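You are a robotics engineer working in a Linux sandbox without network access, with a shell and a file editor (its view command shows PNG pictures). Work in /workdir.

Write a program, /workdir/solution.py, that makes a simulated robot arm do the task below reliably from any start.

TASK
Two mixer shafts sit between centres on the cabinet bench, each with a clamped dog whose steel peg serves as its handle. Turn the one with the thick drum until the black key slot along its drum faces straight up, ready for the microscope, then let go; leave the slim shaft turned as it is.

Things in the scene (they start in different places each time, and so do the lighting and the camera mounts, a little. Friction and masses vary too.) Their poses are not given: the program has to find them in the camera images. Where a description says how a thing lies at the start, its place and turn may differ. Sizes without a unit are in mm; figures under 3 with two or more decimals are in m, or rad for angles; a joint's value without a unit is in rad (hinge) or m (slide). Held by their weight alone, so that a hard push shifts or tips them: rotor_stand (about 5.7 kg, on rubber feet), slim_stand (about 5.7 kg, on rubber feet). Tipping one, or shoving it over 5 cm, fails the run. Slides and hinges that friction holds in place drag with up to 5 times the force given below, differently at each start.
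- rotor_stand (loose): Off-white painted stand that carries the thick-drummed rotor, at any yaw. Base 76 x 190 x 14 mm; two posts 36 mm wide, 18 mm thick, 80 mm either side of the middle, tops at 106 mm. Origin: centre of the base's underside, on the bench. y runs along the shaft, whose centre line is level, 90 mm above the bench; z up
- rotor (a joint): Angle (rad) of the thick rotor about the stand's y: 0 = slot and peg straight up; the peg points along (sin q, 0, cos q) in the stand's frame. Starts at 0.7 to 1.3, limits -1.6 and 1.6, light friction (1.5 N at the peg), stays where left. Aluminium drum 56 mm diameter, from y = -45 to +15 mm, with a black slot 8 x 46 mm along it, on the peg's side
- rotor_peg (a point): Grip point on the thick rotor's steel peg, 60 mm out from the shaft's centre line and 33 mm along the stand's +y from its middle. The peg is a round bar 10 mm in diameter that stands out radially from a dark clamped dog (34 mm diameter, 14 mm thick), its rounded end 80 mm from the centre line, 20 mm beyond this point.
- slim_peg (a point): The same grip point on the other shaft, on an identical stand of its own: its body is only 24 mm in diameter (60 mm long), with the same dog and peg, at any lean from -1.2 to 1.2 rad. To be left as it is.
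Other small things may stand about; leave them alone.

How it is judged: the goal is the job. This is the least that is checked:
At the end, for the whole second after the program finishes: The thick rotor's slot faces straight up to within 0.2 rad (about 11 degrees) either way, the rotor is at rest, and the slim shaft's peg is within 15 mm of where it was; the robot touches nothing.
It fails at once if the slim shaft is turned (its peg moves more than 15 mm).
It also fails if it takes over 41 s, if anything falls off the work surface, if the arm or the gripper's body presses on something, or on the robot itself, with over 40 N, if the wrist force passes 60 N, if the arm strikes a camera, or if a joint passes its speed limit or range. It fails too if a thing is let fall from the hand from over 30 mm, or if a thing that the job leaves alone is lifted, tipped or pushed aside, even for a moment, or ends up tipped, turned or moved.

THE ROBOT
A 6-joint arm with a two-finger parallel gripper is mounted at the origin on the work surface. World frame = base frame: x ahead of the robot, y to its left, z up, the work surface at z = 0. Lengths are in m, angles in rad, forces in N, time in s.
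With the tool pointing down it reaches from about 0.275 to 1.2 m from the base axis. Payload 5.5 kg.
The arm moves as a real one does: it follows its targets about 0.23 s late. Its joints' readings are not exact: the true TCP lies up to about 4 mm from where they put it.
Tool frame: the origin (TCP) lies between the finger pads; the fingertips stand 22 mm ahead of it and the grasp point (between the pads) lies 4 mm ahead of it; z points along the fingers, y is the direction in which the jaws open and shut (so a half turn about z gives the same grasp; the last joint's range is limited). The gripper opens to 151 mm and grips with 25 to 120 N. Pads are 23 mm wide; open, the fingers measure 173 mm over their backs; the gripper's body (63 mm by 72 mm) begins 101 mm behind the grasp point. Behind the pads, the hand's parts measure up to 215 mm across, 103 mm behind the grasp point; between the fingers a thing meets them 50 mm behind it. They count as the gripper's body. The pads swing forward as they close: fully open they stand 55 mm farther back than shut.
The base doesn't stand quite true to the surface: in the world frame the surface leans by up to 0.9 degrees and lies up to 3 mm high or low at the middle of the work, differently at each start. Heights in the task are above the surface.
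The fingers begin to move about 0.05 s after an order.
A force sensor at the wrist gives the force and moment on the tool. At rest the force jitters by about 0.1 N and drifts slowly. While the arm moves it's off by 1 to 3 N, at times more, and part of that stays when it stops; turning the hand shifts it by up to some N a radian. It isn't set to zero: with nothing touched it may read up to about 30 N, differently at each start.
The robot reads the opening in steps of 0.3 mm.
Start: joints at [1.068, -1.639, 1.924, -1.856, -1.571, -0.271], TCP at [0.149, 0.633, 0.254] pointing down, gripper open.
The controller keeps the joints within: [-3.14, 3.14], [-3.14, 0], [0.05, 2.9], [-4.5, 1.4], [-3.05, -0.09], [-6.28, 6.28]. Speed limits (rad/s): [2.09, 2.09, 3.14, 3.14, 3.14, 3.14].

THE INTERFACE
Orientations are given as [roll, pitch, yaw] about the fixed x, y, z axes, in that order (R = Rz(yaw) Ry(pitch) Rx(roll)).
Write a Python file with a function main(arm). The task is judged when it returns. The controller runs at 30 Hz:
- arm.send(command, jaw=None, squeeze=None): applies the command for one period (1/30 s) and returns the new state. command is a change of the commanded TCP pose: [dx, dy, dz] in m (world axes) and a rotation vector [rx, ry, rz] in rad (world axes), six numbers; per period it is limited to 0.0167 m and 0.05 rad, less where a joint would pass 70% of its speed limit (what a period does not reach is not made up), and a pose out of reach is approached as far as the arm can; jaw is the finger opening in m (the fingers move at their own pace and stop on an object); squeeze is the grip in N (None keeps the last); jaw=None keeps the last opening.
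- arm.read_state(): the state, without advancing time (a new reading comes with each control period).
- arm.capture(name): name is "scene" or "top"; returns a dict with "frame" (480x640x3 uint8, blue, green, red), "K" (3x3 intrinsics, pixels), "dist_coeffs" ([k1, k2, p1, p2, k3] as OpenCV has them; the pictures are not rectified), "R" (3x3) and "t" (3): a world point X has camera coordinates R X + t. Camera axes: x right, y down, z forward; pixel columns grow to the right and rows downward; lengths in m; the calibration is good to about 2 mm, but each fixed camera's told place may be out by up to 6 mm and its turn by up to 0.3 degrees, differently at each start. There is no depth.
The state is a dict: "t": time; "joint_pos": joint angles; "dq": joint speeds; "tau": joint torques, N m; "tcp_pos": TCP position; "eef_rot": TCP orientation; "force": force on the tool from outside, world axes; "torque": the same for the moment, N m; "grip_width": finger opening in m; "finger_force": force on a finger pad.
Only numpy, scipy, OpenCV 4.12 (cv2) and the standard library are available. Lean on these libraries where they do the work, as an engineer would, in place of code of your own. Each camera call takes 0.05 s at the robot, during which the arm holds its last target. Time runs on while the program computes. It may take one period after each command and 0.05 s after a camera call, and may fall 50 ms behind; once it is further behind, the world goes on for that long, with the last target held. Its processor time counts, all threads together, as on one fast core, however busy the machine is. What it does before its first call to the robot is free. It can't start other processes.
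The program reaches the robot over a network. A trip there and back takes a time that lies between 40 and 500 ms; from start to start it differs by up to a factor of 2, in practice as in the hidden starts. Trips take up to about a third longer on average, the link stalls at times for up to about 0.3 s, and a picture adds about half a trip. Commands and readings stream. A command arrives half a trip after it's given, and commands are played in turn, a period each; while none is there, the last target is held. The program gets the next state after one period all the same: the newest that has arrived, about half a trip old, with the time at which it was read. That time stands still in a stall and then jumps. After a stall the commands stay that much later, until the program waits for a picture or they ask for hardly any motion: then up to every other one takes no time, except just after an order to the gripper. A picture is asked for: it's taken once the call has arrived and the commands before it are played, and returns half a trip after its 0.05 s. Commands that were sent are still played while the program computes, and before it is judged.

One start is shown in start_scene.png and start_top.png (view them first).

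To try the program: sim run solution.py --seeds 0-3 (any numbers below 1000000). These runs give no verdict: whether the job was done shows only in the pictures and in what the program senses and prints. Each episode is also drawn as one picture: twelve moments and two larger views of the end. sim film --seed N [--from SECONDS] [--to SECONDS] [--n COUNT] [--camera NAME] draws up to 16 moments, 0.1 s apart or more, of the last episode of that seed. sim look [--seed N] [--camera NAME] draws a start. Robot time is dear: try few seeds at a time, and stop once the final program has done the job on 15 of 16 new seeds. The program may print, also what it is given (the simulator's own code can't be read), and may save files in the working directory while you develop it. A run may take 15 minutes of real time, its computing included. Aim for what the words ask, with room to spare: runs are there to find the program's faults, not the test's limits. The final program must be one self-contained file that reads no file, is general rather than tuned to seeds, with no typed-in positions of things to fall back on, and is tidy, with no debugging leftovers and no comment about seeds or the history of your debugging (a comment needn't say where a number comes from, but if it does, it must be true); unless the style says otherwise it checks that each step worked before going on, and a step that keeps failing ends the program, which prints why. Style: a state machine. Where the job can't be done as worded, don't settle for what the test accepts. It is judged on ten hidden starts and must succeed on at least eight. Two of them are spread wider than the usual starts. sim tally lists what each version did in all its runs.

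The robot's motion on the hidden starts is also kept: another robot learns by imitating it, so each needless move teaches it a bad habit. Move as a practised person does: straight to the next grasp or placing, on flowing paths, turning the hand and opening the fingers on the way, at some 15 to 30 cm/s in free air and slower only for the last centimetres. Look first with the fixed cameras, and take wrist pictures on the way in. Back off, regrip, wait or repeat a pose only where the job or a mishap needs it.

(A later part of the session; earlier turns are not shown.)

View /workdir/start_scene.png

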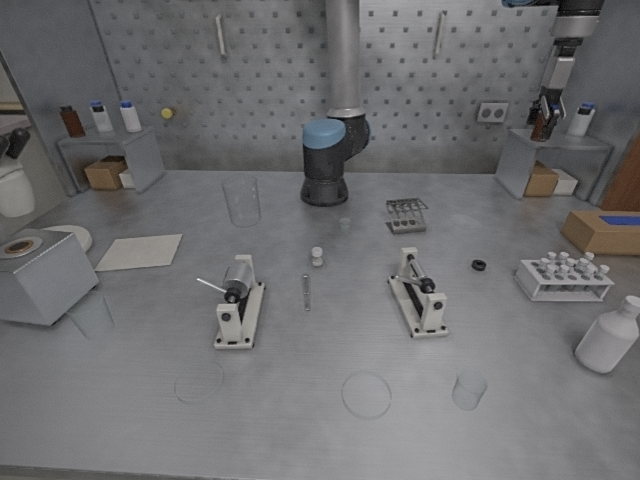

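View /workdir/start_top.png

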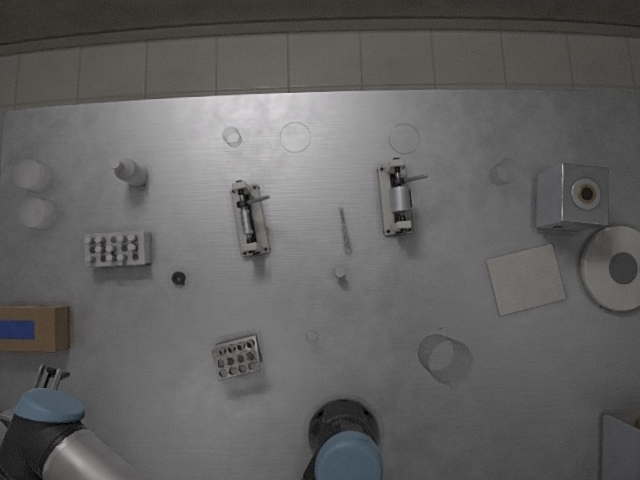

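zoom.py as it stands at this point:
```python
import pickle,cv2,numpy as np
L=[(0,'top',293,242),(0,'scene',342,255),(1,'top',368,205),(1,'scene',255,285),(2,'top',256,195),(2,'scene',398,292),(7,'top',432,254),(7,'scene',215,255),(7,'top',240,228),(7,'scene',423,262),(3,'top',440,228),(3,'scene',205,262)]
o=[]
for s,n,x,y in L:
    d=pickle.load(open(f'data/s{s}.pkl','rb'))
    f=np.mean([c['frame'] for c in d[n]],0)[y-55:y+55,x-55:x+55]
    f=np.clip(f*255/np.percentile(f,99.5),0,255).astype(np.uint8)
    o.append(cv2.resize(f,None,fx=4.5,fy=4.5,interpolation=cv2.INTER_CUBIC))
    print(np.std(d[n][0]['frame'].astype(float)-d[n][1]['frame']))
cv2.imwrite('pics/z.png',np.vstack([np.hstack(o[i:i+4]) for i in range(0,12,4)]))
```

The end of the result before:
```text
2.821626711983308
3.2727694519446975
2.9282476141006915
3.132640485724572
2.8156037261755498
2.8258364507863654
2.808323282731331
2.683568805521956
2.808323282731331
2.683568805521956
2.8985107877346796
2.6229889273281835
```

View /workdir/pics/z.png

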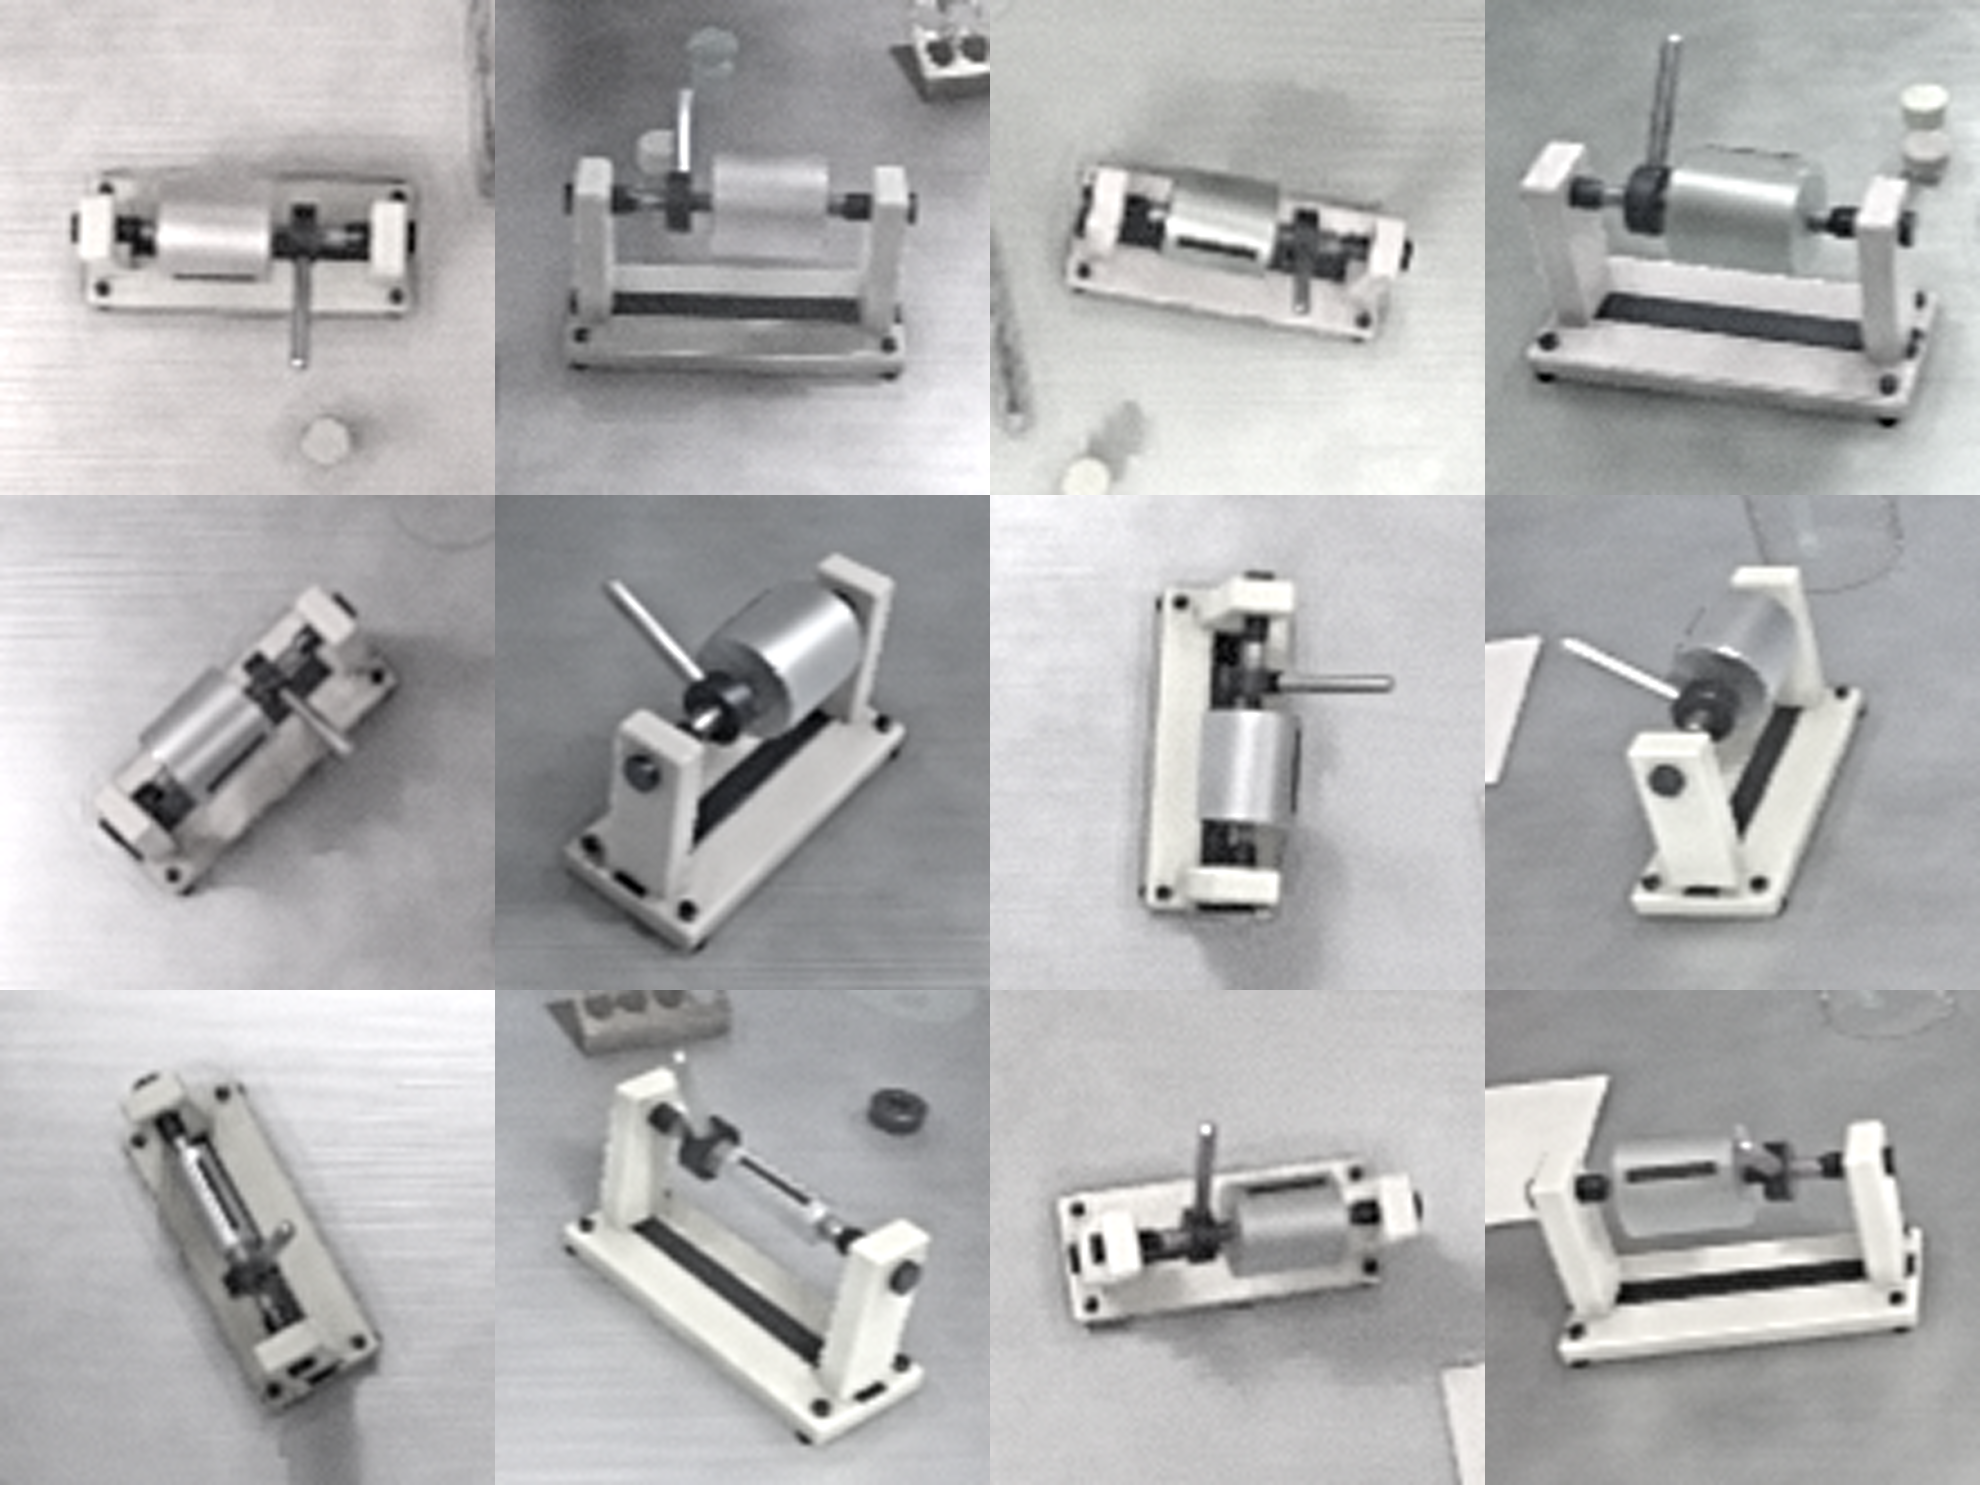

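```bash
cd /workdir; cat > vis.py <<'E'
from dataclasses import dataclass, replace
from functools import lru_cache

import cv2
import numpy as np
from scipy.optimize import least_squares
from scipy.spatial.transform import Rotation

cv2.setNumThreads(1)

# ---------------------------------------------------------------- the stands

SHAFT_HEIGHT = 0.090
BASE_TOP = 0.014
POST_TOP = 0.106
THICK_RADIUS, SLIM_RADIUS = 0.028, 0.012
PEG_Y, PEG_RADIUS, PEG_LENGTH = 0.033, 0.005, 0.080
UP = np.array([0.0, 0.0, 1.0])
P=dict(sx=11,sy=92,sz=15,bx=28,by=82,br=4.5,bz=17,cr=8,cy=58,kr=9,ky=92,shr=6,z0=3,s1=0.7,a=0.6,s2=1.5,slz=0.5,tip=80)


@dataclass(frozen=True)
class Stand:
    """Place and yaw of a stand, with the radius and the angle of its rotor."""
    x: float
    y: float
    yaw: float
    z: float = 0.0
    radius: float = SLIM_RADIUS
    angle: float = 0.0

    @property
    def origin(self):
        return np.array([self.x, self.y, self.z])

    @property
    def axes(self):
        return Rotation.from_rotvec(self.yaw * UP).as_matrix()


def prism(low, high, sides, ends):
    """Faces (corners, outward normal, shade name) of the solid between two rings."""
    middle = (low.mean(0) + high.mean(0)) / 2
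    quads = np.stack([low, np.roll(low, -1, 0), np.roll(high, -1, 0), high], 1)
    faces = list(zip(quads, quads.mean(1) - middle, sides))
    return faces + [(ring, ring.mean(0) - middle, ends) for ring in (low, high)]


def box(name, half_x, y0, y1, z0, z1, plain=False):
    ring = np.array([[-half_x, y0, 0], [half_x, y0, 0], [half_x, y1, 0], [-half_x, y1, 0]])
    sides = [name if plain else (name, i % 2) for i in range(4)]
    return prism(ring + z0 * UP, ring + z1 * UP, sides, name)


def rod(name, start, end, radius, facets=12, per_shade=None, end_radius=None):
    """A round bar along y or z; a shiny one has a shade for every few facets."""
    turn = (np.arange(facets) + 0.5) * 2 * np.pi / facets
    across = [0, 1, 0] if start[1] == end[1] else UP
    ring = np.outer(np.sin(turn), [1, 0, 0]) + np.outer(np.cos(turn), across)
    sides = [(name, i // per_shade) if per_shade else name for i in range(facets)]
    return prism(start + radius * ring, end + (end_radius or radius) * ring, sides, name)


@lru_cache
def stand_mesh(drum_radius):
    """The stand's faces as arrays, in m. The parts are listed in mm."""
    h, r = 1000 * SHAFT_HEIGHT, 1000 * drum_radius

    def on_shaft(name, y0, y1, radius, **shading):
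        return rod(name, (0, y0, h), (0, y1, h), radius, **shading)

    corners = [(x, y) for x in (-P['bx'], P['bx']) for y in (-P['by'], P['by'])]
    flat = [rod("foot", (x, y, 0), (x, y, P['z0']), 7) for x, y in corners]
    flat += [box("base", 38, -95, 95, P['z0'], 14), box("strip", P['sx'], -P['sy'], P['sy'], 13, P['sz'], plain=True)]
    flat += [rod("bolt", (x, y, 14), (x, y, P['bz']), P['br'], 8) for x, y in corners]
    upright = [on_shaft("shaft", y0, y1, P['shr'], per_shade=2)
               for y0, y1 in ((-P['cy'], -45), (15, 26), (40, P['cy']))]
    for s in (-1, 1):
        upright += [box(f"post{s}", 18, 71 * s, 89 * s, 14, 106),
                    on_shaft("centre", P['cy'] * s, 71 * s, P['cr']),
                    on_shaft("cap", 89 * s, P['ky'] * s, P['kr'])]
    upright += [on_shaft("drum", -45, 15, r, facets=24, per_shade=2),
                on_shaft("dog", 26, 40, 17, facets=16, per_shade=4)]
    turning = [box("slot", 4, -38, 8, h + r - 0.5, h + r + P['slz'], plain=True),
               rod("peg", (0, 33, h + 17), (0, 33, h + P['tip']-3.5), 5, per_shade=2),
               rod("tip", (0, 33, h + P['tip']-3.5), (0, 33, h + P['tip']), 5, end_radius=2)]
    parts = flat + upright + turning
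    faces = [(i, *face) for i, part in enumerate(parts) for face in part]
    part, outlines, normals, names = zip(*faces)
    part, shades = np.array(part), list(dict.fromkeys(names))
    sizes = np.array([len(outline) for outline in outlines])
    part_y = [np.vstack([face[0] for face in p])[:, 1].mean() / 1000 for p in parts]
    return dict(points=np.vstack(outlines) / 1000, sizes=sizes, first=np.cumsum(sizes) - sizes,
                normals=np.array(normals), shade=[1 + shades.index(name) for name in names],
                y=np.round(part_y, 5)[part], flat=part < len(flat),
                turning=part >= len(flat + upright), peg=part >= len(parts) - 2)


class Picture:
    """A grey picture from one of the fixed cameras, with its calibration."""

    def __init__(self, shot):
        self.grey = cv2.cvtColor(shot["frame"].astype(np.float32), cv2.COLOR_BGR2GRAY)
        self.R, self.t = np.array(shot["R"]), np.array(shot["t"])
        self.K, self.dist = np.array(shot["K"]), np.array(shot["dist_coeffs"])
        self.eye = -self.R.T @ self.t
        maps = cv2.initUndistortRectifyMap(self.K, self.dist, None, self.K, self.grey.shape[::-1], cv2.CV_32FC1)
        self.grey = cv2.remap(self.grey, *maps, cv2.INTER_CUBIC, borderMode=cv2.BORDER_REPLICATE).clip(1)

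    def project(self, points):
        rays = (points @ self.R.T + self.t) @ self.K.T
        return rays[..., :2] / rays[..., 2:]

    def darkness(self):
        """How much darker each pixel is than what lies around it, from 0 to 1."""
        smooth = cv2.GaussianBlur(self.grey, (0, 0), 0.7)
        return 1 - smooth / cv2.morphologyEx(smooth, cv2.MORPH_CLOSE, np.ones((15, 15)))

    def plan_view(self, image, height):
        """The image laid on a level plane over the search area (columns x, rows y)."""
        corner = self.R @ [*SEARCH_CORNER, height] + self.t
        homography = self.K @ np.column_stack([CELL * self.R[:, :2], corner])
        return cv2.warpPerspective(image, homography, SEARCH_CELLS,
                                   flags=cv2.INTER_LINEAR | cv2.WARP_INVERSE_MAP)

CELL=0.004; SEARCH_CORNER=(0.12,-0.68); SEARCH_CELLS=(210,340)

class Patch:
    """The pixels around one stand, against which drawings of the model are scored."""
    FINE = 4

    def __init__(self, picture, stand):
        self.picture = picture
        hull = [(x * sx, y * sy, z) for sx in (-1, 1) for sy in (-1, 1)
                for x, y, z in ((0.048, 0.105, -0.005), (0.035, 0.105, 0.118))]
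        hull += [(0.093 * np.sin(a), PEG_Y+d, SHAFT_HEIGHT + 0.093 * np.cos(a))
                 for a in np.linspace(-1.5, 1.5, 9) for d in (-0.015,0.015)]
        outline = picture.project(stand.origin + hull @ stand.axes.T).round().astype(np.int32)
        left, top, width, height = cv2.boundingRect(outline)
        self.corner, self.shape = np.array([left, top]), (height, width)
        mask = np.zeros(self.shape, np.uint8)
        cv2.fillConvexPoly(mask, cv2.convexHull(outline) - self.corner, 1)
        self.used = mask > 0
        grey = cv2.getRectSubPix(picture.grey, (width, height),
                                 (left + (width - 1) / 2, top + (height - 1) / 2))
        self.grey = grey / np.median(grey)
        rows, columns = np.indices((height * self.FINE, width * self.FINE)) // self.FINE
        self.pixel = rows * width + columns
        self.detail = self.grey - cv2.blur(self.grey, (9, 9))

    def draw(self, stand):
        """Oversampled picture of the shade numbers, painted from back to front."""
        mesh = stand_mesh(stand.radius)
        points, normals = mesh["points"].copy(), mesh["normals"].copy()
        turn = Rotation.from_rotvec([0, stand.angle, 0]).as_matrix()
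        moving = np.repeat(mesh["turning"], mesh["sizes"])
        points[moving] = (points[moving] - SHAFT_HEIGHT * UP) @ turn.T + SHAFT_HEIGHT * UP
        normals[mesh["turning"]] = normals[mesh["turning"]] @ turn.T
        eye = (self.picture.eye - stand.origin) @ stand.axes
        depth = np.where(mesh["flat"], np.inf, abs(mesh["y"] - eye[1]))
        if (eye - SHAFT_HEIGHT * UP) @ turn[:, 2] < 0:
            depth[mesh["peg"]] += 1e-4
        facing = np.sum(normals * (eye - points[mesh["first"]]), 1) > 0
        pixels = self.picture.project(stand.origin + points @ stand.axes.T) - self.corner
        pixels = np.round(((pixels + 0.5) * self.FINE - 0.5) * 16).astype(np.int32)
        canvas = np.zeros(self.pixel.shape, np.uint8)
        order = np.argsort(-depth, kind="stable")
        for i in order[facing[order]]:
            outline = pixels[mesh["first"][i]:][:mesh["sizes"][i]]
            cv2.fillConvexPoly(canvas, outline, mesh["shade"][i], shift=4)
        return canvas

    def misfit(self, stand, show=False):
        """What the drawing leaves unexplained once each face has its best-fitting grey."""
        canvas = self.draw(stand)
        drawn = canvas > 0
        shade = canvas[drawn]
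        number = np.cumsum(np.bincount(shade) > 0) - 1
        count, size = number[-1] + 1, self.used.size
        cover = np.bincount(number[shade] * size + self.pixel[drawn], minlength=count * size)
        cover = cover.astype(np.float32).reshape(-1, self.shape[1]) / self.FINE ** 2
        cover = cv2.GaussianBlur(cover, (3, 3), P['s1'])
        cover = cv2.addWeighted(cover,1+P['a'],cv2.GaussianBlur(cover,(7,7),P['s2']),-P['a'],0)
        basis = (cover - cv2.blur(cover, (9, 9))).reshape(count, size)[:, self.used.ravel()]
        seen = self.detail[self.used]
        greys = np.linalg.solve(basis @ basis.T + 0.05 * np.eye(count), basis @ seen)
        if show: return 1+(greys@cover.reshape(count,size)).reshape(self.shape)
        return (seen - greys.astype(np.float32) @ basis).astype(float)

    def cost(self, stand):
        return np.sum(np.hypot(self.misfit(stand), SOFT) - SOFT)

    def explained(self, stand):
        return 1 - np.sum(self.misfit(stand) ** 2) / np.sum(self.detail[self.used] ** 2)

    def align(self, stand, rounds=6):
        """Slide and turn the stand on the bench until it matches this picture."""
        def moved(p):
            return replace(stand, x=stand.x + 0.001 * p[0], y=stand.y + 0.001 * p[1],
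                           yaw=stand.yaw + 0.015 * p[2])

        @lru_cache
        def misfit(p):
            return self.misfit(moved(p))

        def slopes(p):
            return np.column_stack([misfit(tuple(p + step)) - misfit(tuple(p - step)) for step in np.eye(3)]) / 2

        fit = least_squares(lambda p: misfit(tuple(p)).copy(), np.zeros(3), slopes, loss="soft_l1", f_scale=SOFT,
                            x_scale=4.0, ftol=0.003, max_nfev=rounds)
        return moved(fit.x)
SOFT=0.08

def stand_templates(yaw):
    """Where a stand is dark (+) and light (-) at the height of its base and of its shaft."""
    v, u = (np.indices((57, 57)) - 28) * CELL * 1000
    x = abs(u * np.cos(yaw) + v * np.sin(yaw))
    y = abs(v * np.cos(yaw) - u * np.sin(yaw))
    bolt = np.hypot(x - 28, y - 82)

    def contrast(dark, light):
        return (dark / dark.sum() - light / light.sum()).astype(np.float32)

    base = contrast((x < 10) & (y < 68), (x > 16) & (x < 34) & (y < 70))
    base += contrast(bolt < 5, (bolt > 7) & (bolt < 12))
    shaft = contrast((x < 8) & (y > 56) & (y < 70), (x < 17) & (y > 74) & (y < 87))
    return base, shaft


def propose_stands(pictures, count):
    """The places that look most like a stand, each with its yaw up to a half turn."""
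    dark = [picture.darkness() for picture in pictures]
    plans = [sum(p.plan_view(d, height) for p, d in zip(pictures, dark))
             for height in (BASE_TOP, SHAFT_HEIGHT+0.004)]
    yaws = np.arange(0, np.pi, np.radians(5))
    scores = np.array([sum(cv2.filter2D(plan, -1, template) for plan, template
                           in zip(plans, stand_templates(yaw))) for yaw in yaws])
    best, found = scores.max(0), []
    for _ in range(count):
        _, s, _, (column, row) = cv2.minMaxLoc(best)
        found.append((s,Stand(SEARCH_CORNER[0] + column * CELL, SEARCH_CORNER[1] + row * CELL,
                           yaws[scores[:, row, column].argmax()])))
        cv2.circle(best, (column, row), round(0.10 / CELL), 0, -1)
    return found
E
cat > t1.py <<'E'
import os; os.environ['OPENBLAS_NUM_THREADS']='1'
from vis import *
import pickle,time
R=[];o=[]
for s in range(12):
    d=pickle.load(open(f'data/s{s}.pkl','rb'))
    t=time.process_time()
    pics=[Picture(d[n][0]) for n in('top','scene')]
    c=propose_stands(pics,4)
    print(s,[(round(a,2),round(b.x,3),round(b.y,3),round(b.yaw,2)) for a,b in c],time.process_time()-t)
    for _,st in c[:2]:
        pa=[Patch(p,st) for p in pics]
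        H=[replace(st,yaw=st.yaw+f,radius=r,angle=1.0 if r>.02 else 0) for r in (THICK_RADIUS,SLIM_RADIUS) for f in (0,np.pi)]
        c0=[sum(p.cost(h) for p in pa) for h in H]
        F=[[p.align(h) for p in pa] for h in H]
        c1=[sum(p.cost(h) for p,h in zip(pa,f)) for f in F]
        f=F[np.argmin(c1)]
        qs=np.arange(-1.4,1.45,.05)
        cq=np.array([[p.cost(replace(h,angle=q)) for q in qs] for p,h in zip(pa,f)])
        q=qs[cq.sum(0).argmin()]
        f=[p.align(replace(h,angle=q)) for p,h in zip(pa,f)]
        print('   ',np.round(c0),np.round(c1),'q',q.round(2),qs[cq.argmin(1)].round(2),'d',((f[0].origin-f[1].origin)*1000).round(1),round(f[0].yaw-f[1].yaw,3),((f[0].origin-st.origin)*1000).round(1),[round(p.explained(h),2) for p,h in zip(pa,f)],round(time.process_time()-t,2))
        R.append((s,f))
        for p,h in zip(pa,f):
            for im in (p.grey,p.misfit(h,True)):
                z=np.zeros((120,120)); z[:im.shape[0],:im.shape[1]]=im[:120,:120]
                o.append(cv2.resize(np.clip(z*140,0,255).astype(np.uint8),None,fx=2,fy=2,interpolation=cv2.INTER_CUBIC))
pickle.dump(R,open('fits.pkl','wb'))
cv2.imwrite('pics/z.png',np.vstack([np.hstack(o[i:i+8]) for i in range(0,64,8)]))
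E
python3 t1.py
```

View /workdir/pics/z.png

```text
0 [(1.37, 0.504, 0.084, np.float64(0.0)), (0.99, 0.576, -0.16, np.float64(1.66)), (0.78, 0.26, 0.268, np.float64(0.44)), (0.77, 0.56, 0.172, np.float64(2.01))] 0.2372093
    [546. 486. 551. 516.] [438. 365. 443. 402.] q 1.15 [0.65 1.2 ] d [12.8  2.7  0. ] -0.011 [5.5 3.1 0. ] [np.float64(0.4), np.float64(0.59)] 1.34
    [495. 516. 473. 507.] [462. 480. 426. 465.] q 0.8 [0.8 0.5] d [-2.5 -2.3  0. ] 0.006 [-2.5 -2.   0. ] [np.float64(0.62), np.float64(0.25)] 2.3
1 [(1.13, 0.616, -0.108, np.float64(2.97)), (0.88, 0.492, 0.192, np.float64(2.44)), (0.75, 0.516, 0.296, np.float64(0.87)), (0.67, 0.608, -0.68, np.float64(0.0))] 0.2323027999999998
    [532. 576. 555. 575.] [500. 557. 530. 558.] q 0.65 [0.2  0.75] d [1.6 7.6 0. ] -0.002 [2.3 7.9 0. ] [np.float64(0.38), np.float64(0.51)] 1.29
    [625. 641. 604. 632.] [597. 633. 597. 624.] q 0.0 [ 0.   -1.15] d [-2.7  2.6  0. ] 0.002 [2.2 1.5 0. ] [np.float64(0.33), np.float64(0.2)] 2.24
2 [(1.95, 0.544, -0.196, np.float64(0.17)), (1.17, 0.636, 0.196, np.float64(0.79)), (0.72, 0.52, 0.632, np.float64(3.05)), (0.59, 0.72, 0.14, np.float64(0.96))] 0.21757649999999984
    [592. 571. 566. 542.] [460. 429. 433. 402.] q 0.15 [0.15 0.1 ] d [-1.2 -6.9  0. ] -0.015 [ 0.3 -0.8  0. ] [np.float64(0.69), np.float64(0.54)] 1.29
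    [642. 583. 646. 624.] [522. 409. 534. 491.] q 1.05 [1.1  1.05] d [ 7.  -2.2  0. ] -0.011 [ 4.5 -0.6  0. ] [np.float64(0.6), np.float64(0.6)] 2.47
3 [(1.88, 0.536, -0.272, np.float64(0.17)), (1.47, 0.508, 0.196, np.float64(1.4)), (0.81, 0.58, 0.56, np.float64(0.0)), (0.66, 0.244, 0.26, np.float64(0.26))] 0.21805744999999987
    [708. 768. 724. 771.] [522. 626. 580. 629.] q 0.8 [0.75 0.8 ] d [-3.9 -6.   0. ] -0.006 [-1.6  0.4  0. ] [np.float64(0.67), np.float64(0.57)] 1.31
    [444. 424. 413. 393.] [384. 366. 352. 328.] q -0.25 [-0.2  1.1] d [-2.  -2.1  0. ] 0.001 [-1.7 -1.1  0. ] [np.float64(0.63), np.float64(0.54)] 2.23
4 [(1.22, 0.576, 0.272, np.float64(0.44)), (1.04, 0.512, -0.192, np.float64(1.4)), (0.64, 0.568, 0.528, np.float64(0.0)), (0.64, 0.5, 0.356, np.float64(1.13))] 0.22537670999999904
    [456. 414. 451. 411.] [416. 286. 402. 333.] q 1.0 [0.85 1.  ] d [ 8.7 -1.4  0. ] 0.004 [ 5.6 -3.4  0. ] [np.float64(0.63), np.float64(0.49)] 1.53
    [393. 385. 355. 381.] [380. 382. 348. 379.] q -0.6 [-0.6  -1.05] d [-0.3  2.8  0. ] -0.03 [-2.6  1.   0. ] [np.float64(0.39), np.float64(0.25)] 2.38
5 [(2.09, 0.54, 0.232, np.float64(0.44)), (1.15, 0.476, -0.096, np.float64(2.01)), (0.94, 0.46, 0.316, np.float64(1.13)), (0.76, 0.596, 0.532, np.float64(0.44))] 0.22183235999999873
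    [693. 694. 668. 627.] [599. 612. 568. 519.] q 0.4 [0.45 0.4 ] d [2.7 1.5 0. ] -0.013 [3.9 0.3 0. ] [np.float64(0.61), np.float64(0.52)] 1.32
    [622. 605. 611. 579.] [550. 477. 536. 468.] q 1.35 [1.4  1.35] d [-2.9  3.3  0. ] 0.012 [1.1 2.5 0. ] [np.float64(0.64), np.float64(0.64)] 2.32
6 [(1.23, 0.544, -0.2, np.float64(2.01)), (1.09, 0.46, 0.116, np.float64(2.62)), (0.69, 0.444, -0.196, np.float64(0.96)), (0.69, 0.556, 0.176, np.float64(1.66))] 0.2225018900000002
    [305. 296. 295. 272.] [276. 247. 253. 218.] q -1.05 [-1.1  -1.05] d [-2.1  0.5  0. ] 0.0 [2.2 1.2 0. ] [np.float64(0.66), np.float64(0.67)] 1.25
    [363. 291. 368. 339.] [301. 219. 305. 277.] q 0.75 [0.75 0.75] d [ 0.8 -1.4  0. ] -0.005 [-0.9  0.4  0. ] [np.float64(0.56), np.float64(0.69)] 2.21
7 [(1.32, 0.48, -0.244, np.float64(1.57)), (1.19, 0.536, 0.264, np.float64(2.18)), (0.81, 0.564, 0.536, np.float64(0.0)), (0.65, 0.38, -0.2, np.float64(0.79))] 0.2265381600000005
    [499. 463. 512. 507.] [385. 309. 389. 374.] q 1.0 [1. 1.] d [ 6.2 -2.3  0. ] -0.012 [ 1.6 -0.4  0. ] [np.float64(0.6), np.float64(0.64)] 1.39
    [518. 533. 513. 531.] [409. 421. 405. 419.] q -0.5 [-0.65 -0.45] d [10.1 -6.5  0. ] 0.011 [ 2.6 -3.2  0. ] [np.float64(0.46), np.float64(0.54)] 2.58
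8 [(1.65, 0.464, 0.256, np.float64(1.57)), (1.55, 0.556, -0.2, np.float64(2.18)), (0.71, 0.444, -0.216, np.float64(1.22)), (0.69, 0.564, 0.284, np.float64(2.27))] 0.20838553000000104
    [614. 713. 677. 691.] [570. 688. 668. 662.] q 1.0 [1. 1.] d [ 0.1 -2.   0. ] -0.043 [-0.6 -0.   0. ] [np.float64(0.58), np.float64(0.38)] 1.03
    [410. 412. 403. 372.] [399. 389. 394. 339.] q -0.6 [ 0.   -0.65] d [-7.1 -0.5  0. ] -0.034 [ 2.1 -0.2  0. ] [np.float64(0.41), np.float64(0.56)] 2.12
9 [(1.61, 0.58, 0.18, np.float64(2.53)), (1.15, 0.492, -0.1, np.float64(1.48)), (0.84, 0.676, 0.212, np.float64(1.22)), (0.78, 0.524, 0.096, np.float64(2.71))] 0.21214521899999994
    [755. 760. 712. 732.] [556. 573. 475. 532.] q -0.15 [-0.2  0. ] d [ 8.2 -0.1  0. ] -0.005 [1.9 0.8 0. ] [np.float64(0.69), np.float64(0.53)] 1.37
    [585. 655. 641. 630.] [377. 526. 491. 512.] q 1.0 [0.95 1.  ] d [8.1 2.5 0. ] -0.009 [4. 1. 0.] [np.float64(0.67), np.float64(0.65)] 2.32
10 [(1.46, 0.56, -0.208, np.float64(2.09)), (0.85, 0.656, 0.232, np.float64(1.13)), (0.69, 0.58, 0.676, np.float64(0.0)), (0.65, 0.264, 0.284, np.float64(0.26))] 0.20200253999999873
    [399. 406. 360. 397.] [345. 357. 310. 348.] q 0.8 [0.8  0.75] d [-3.4 -3.8  0. ] 0.005 [ 0.4 -1.6  0. ] [np.float64(0.66), np.float64(0.62)] 1.28
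    [414. 392. 421. 411.] [404. 385. 412. 402.] q 1.1 [1.1 1.1] d [ 1.  -0.2  0. ] -0.035 [-0.4  0.6  0. ] [np.float64(0.34), np.float64(0.2)] 2.31
11 [(1.62, 0.392, 0.272, np.float64(0.44)), (1.57, 0.5, -0.172, np.float64(0.96)), (0.85, 0.468, -0.076, np.float64(2.79)), (0.77, 0.392, -0.144, np.float64(1.83))] 0.2077768899999981
    [693. 602. 703. 664.] [601. 430. 591. 509.] q 1.05 [1.05 1.1 ] d [-9.9  3.5  0. ] 0.001 [-3.8 -2.   0. ] [np.float64(0.68), np.float64(0.61)] 1.3
    [492. 491. 456. 441.] [393. 395. 371. 342.] q -0.35 [-0.4  -0.35] d [-6.1  2.8  0. ] 0.005 [-0.3  2.2  0. ] [np.float64(0.66), np.float64(0.63)] 2.36
```

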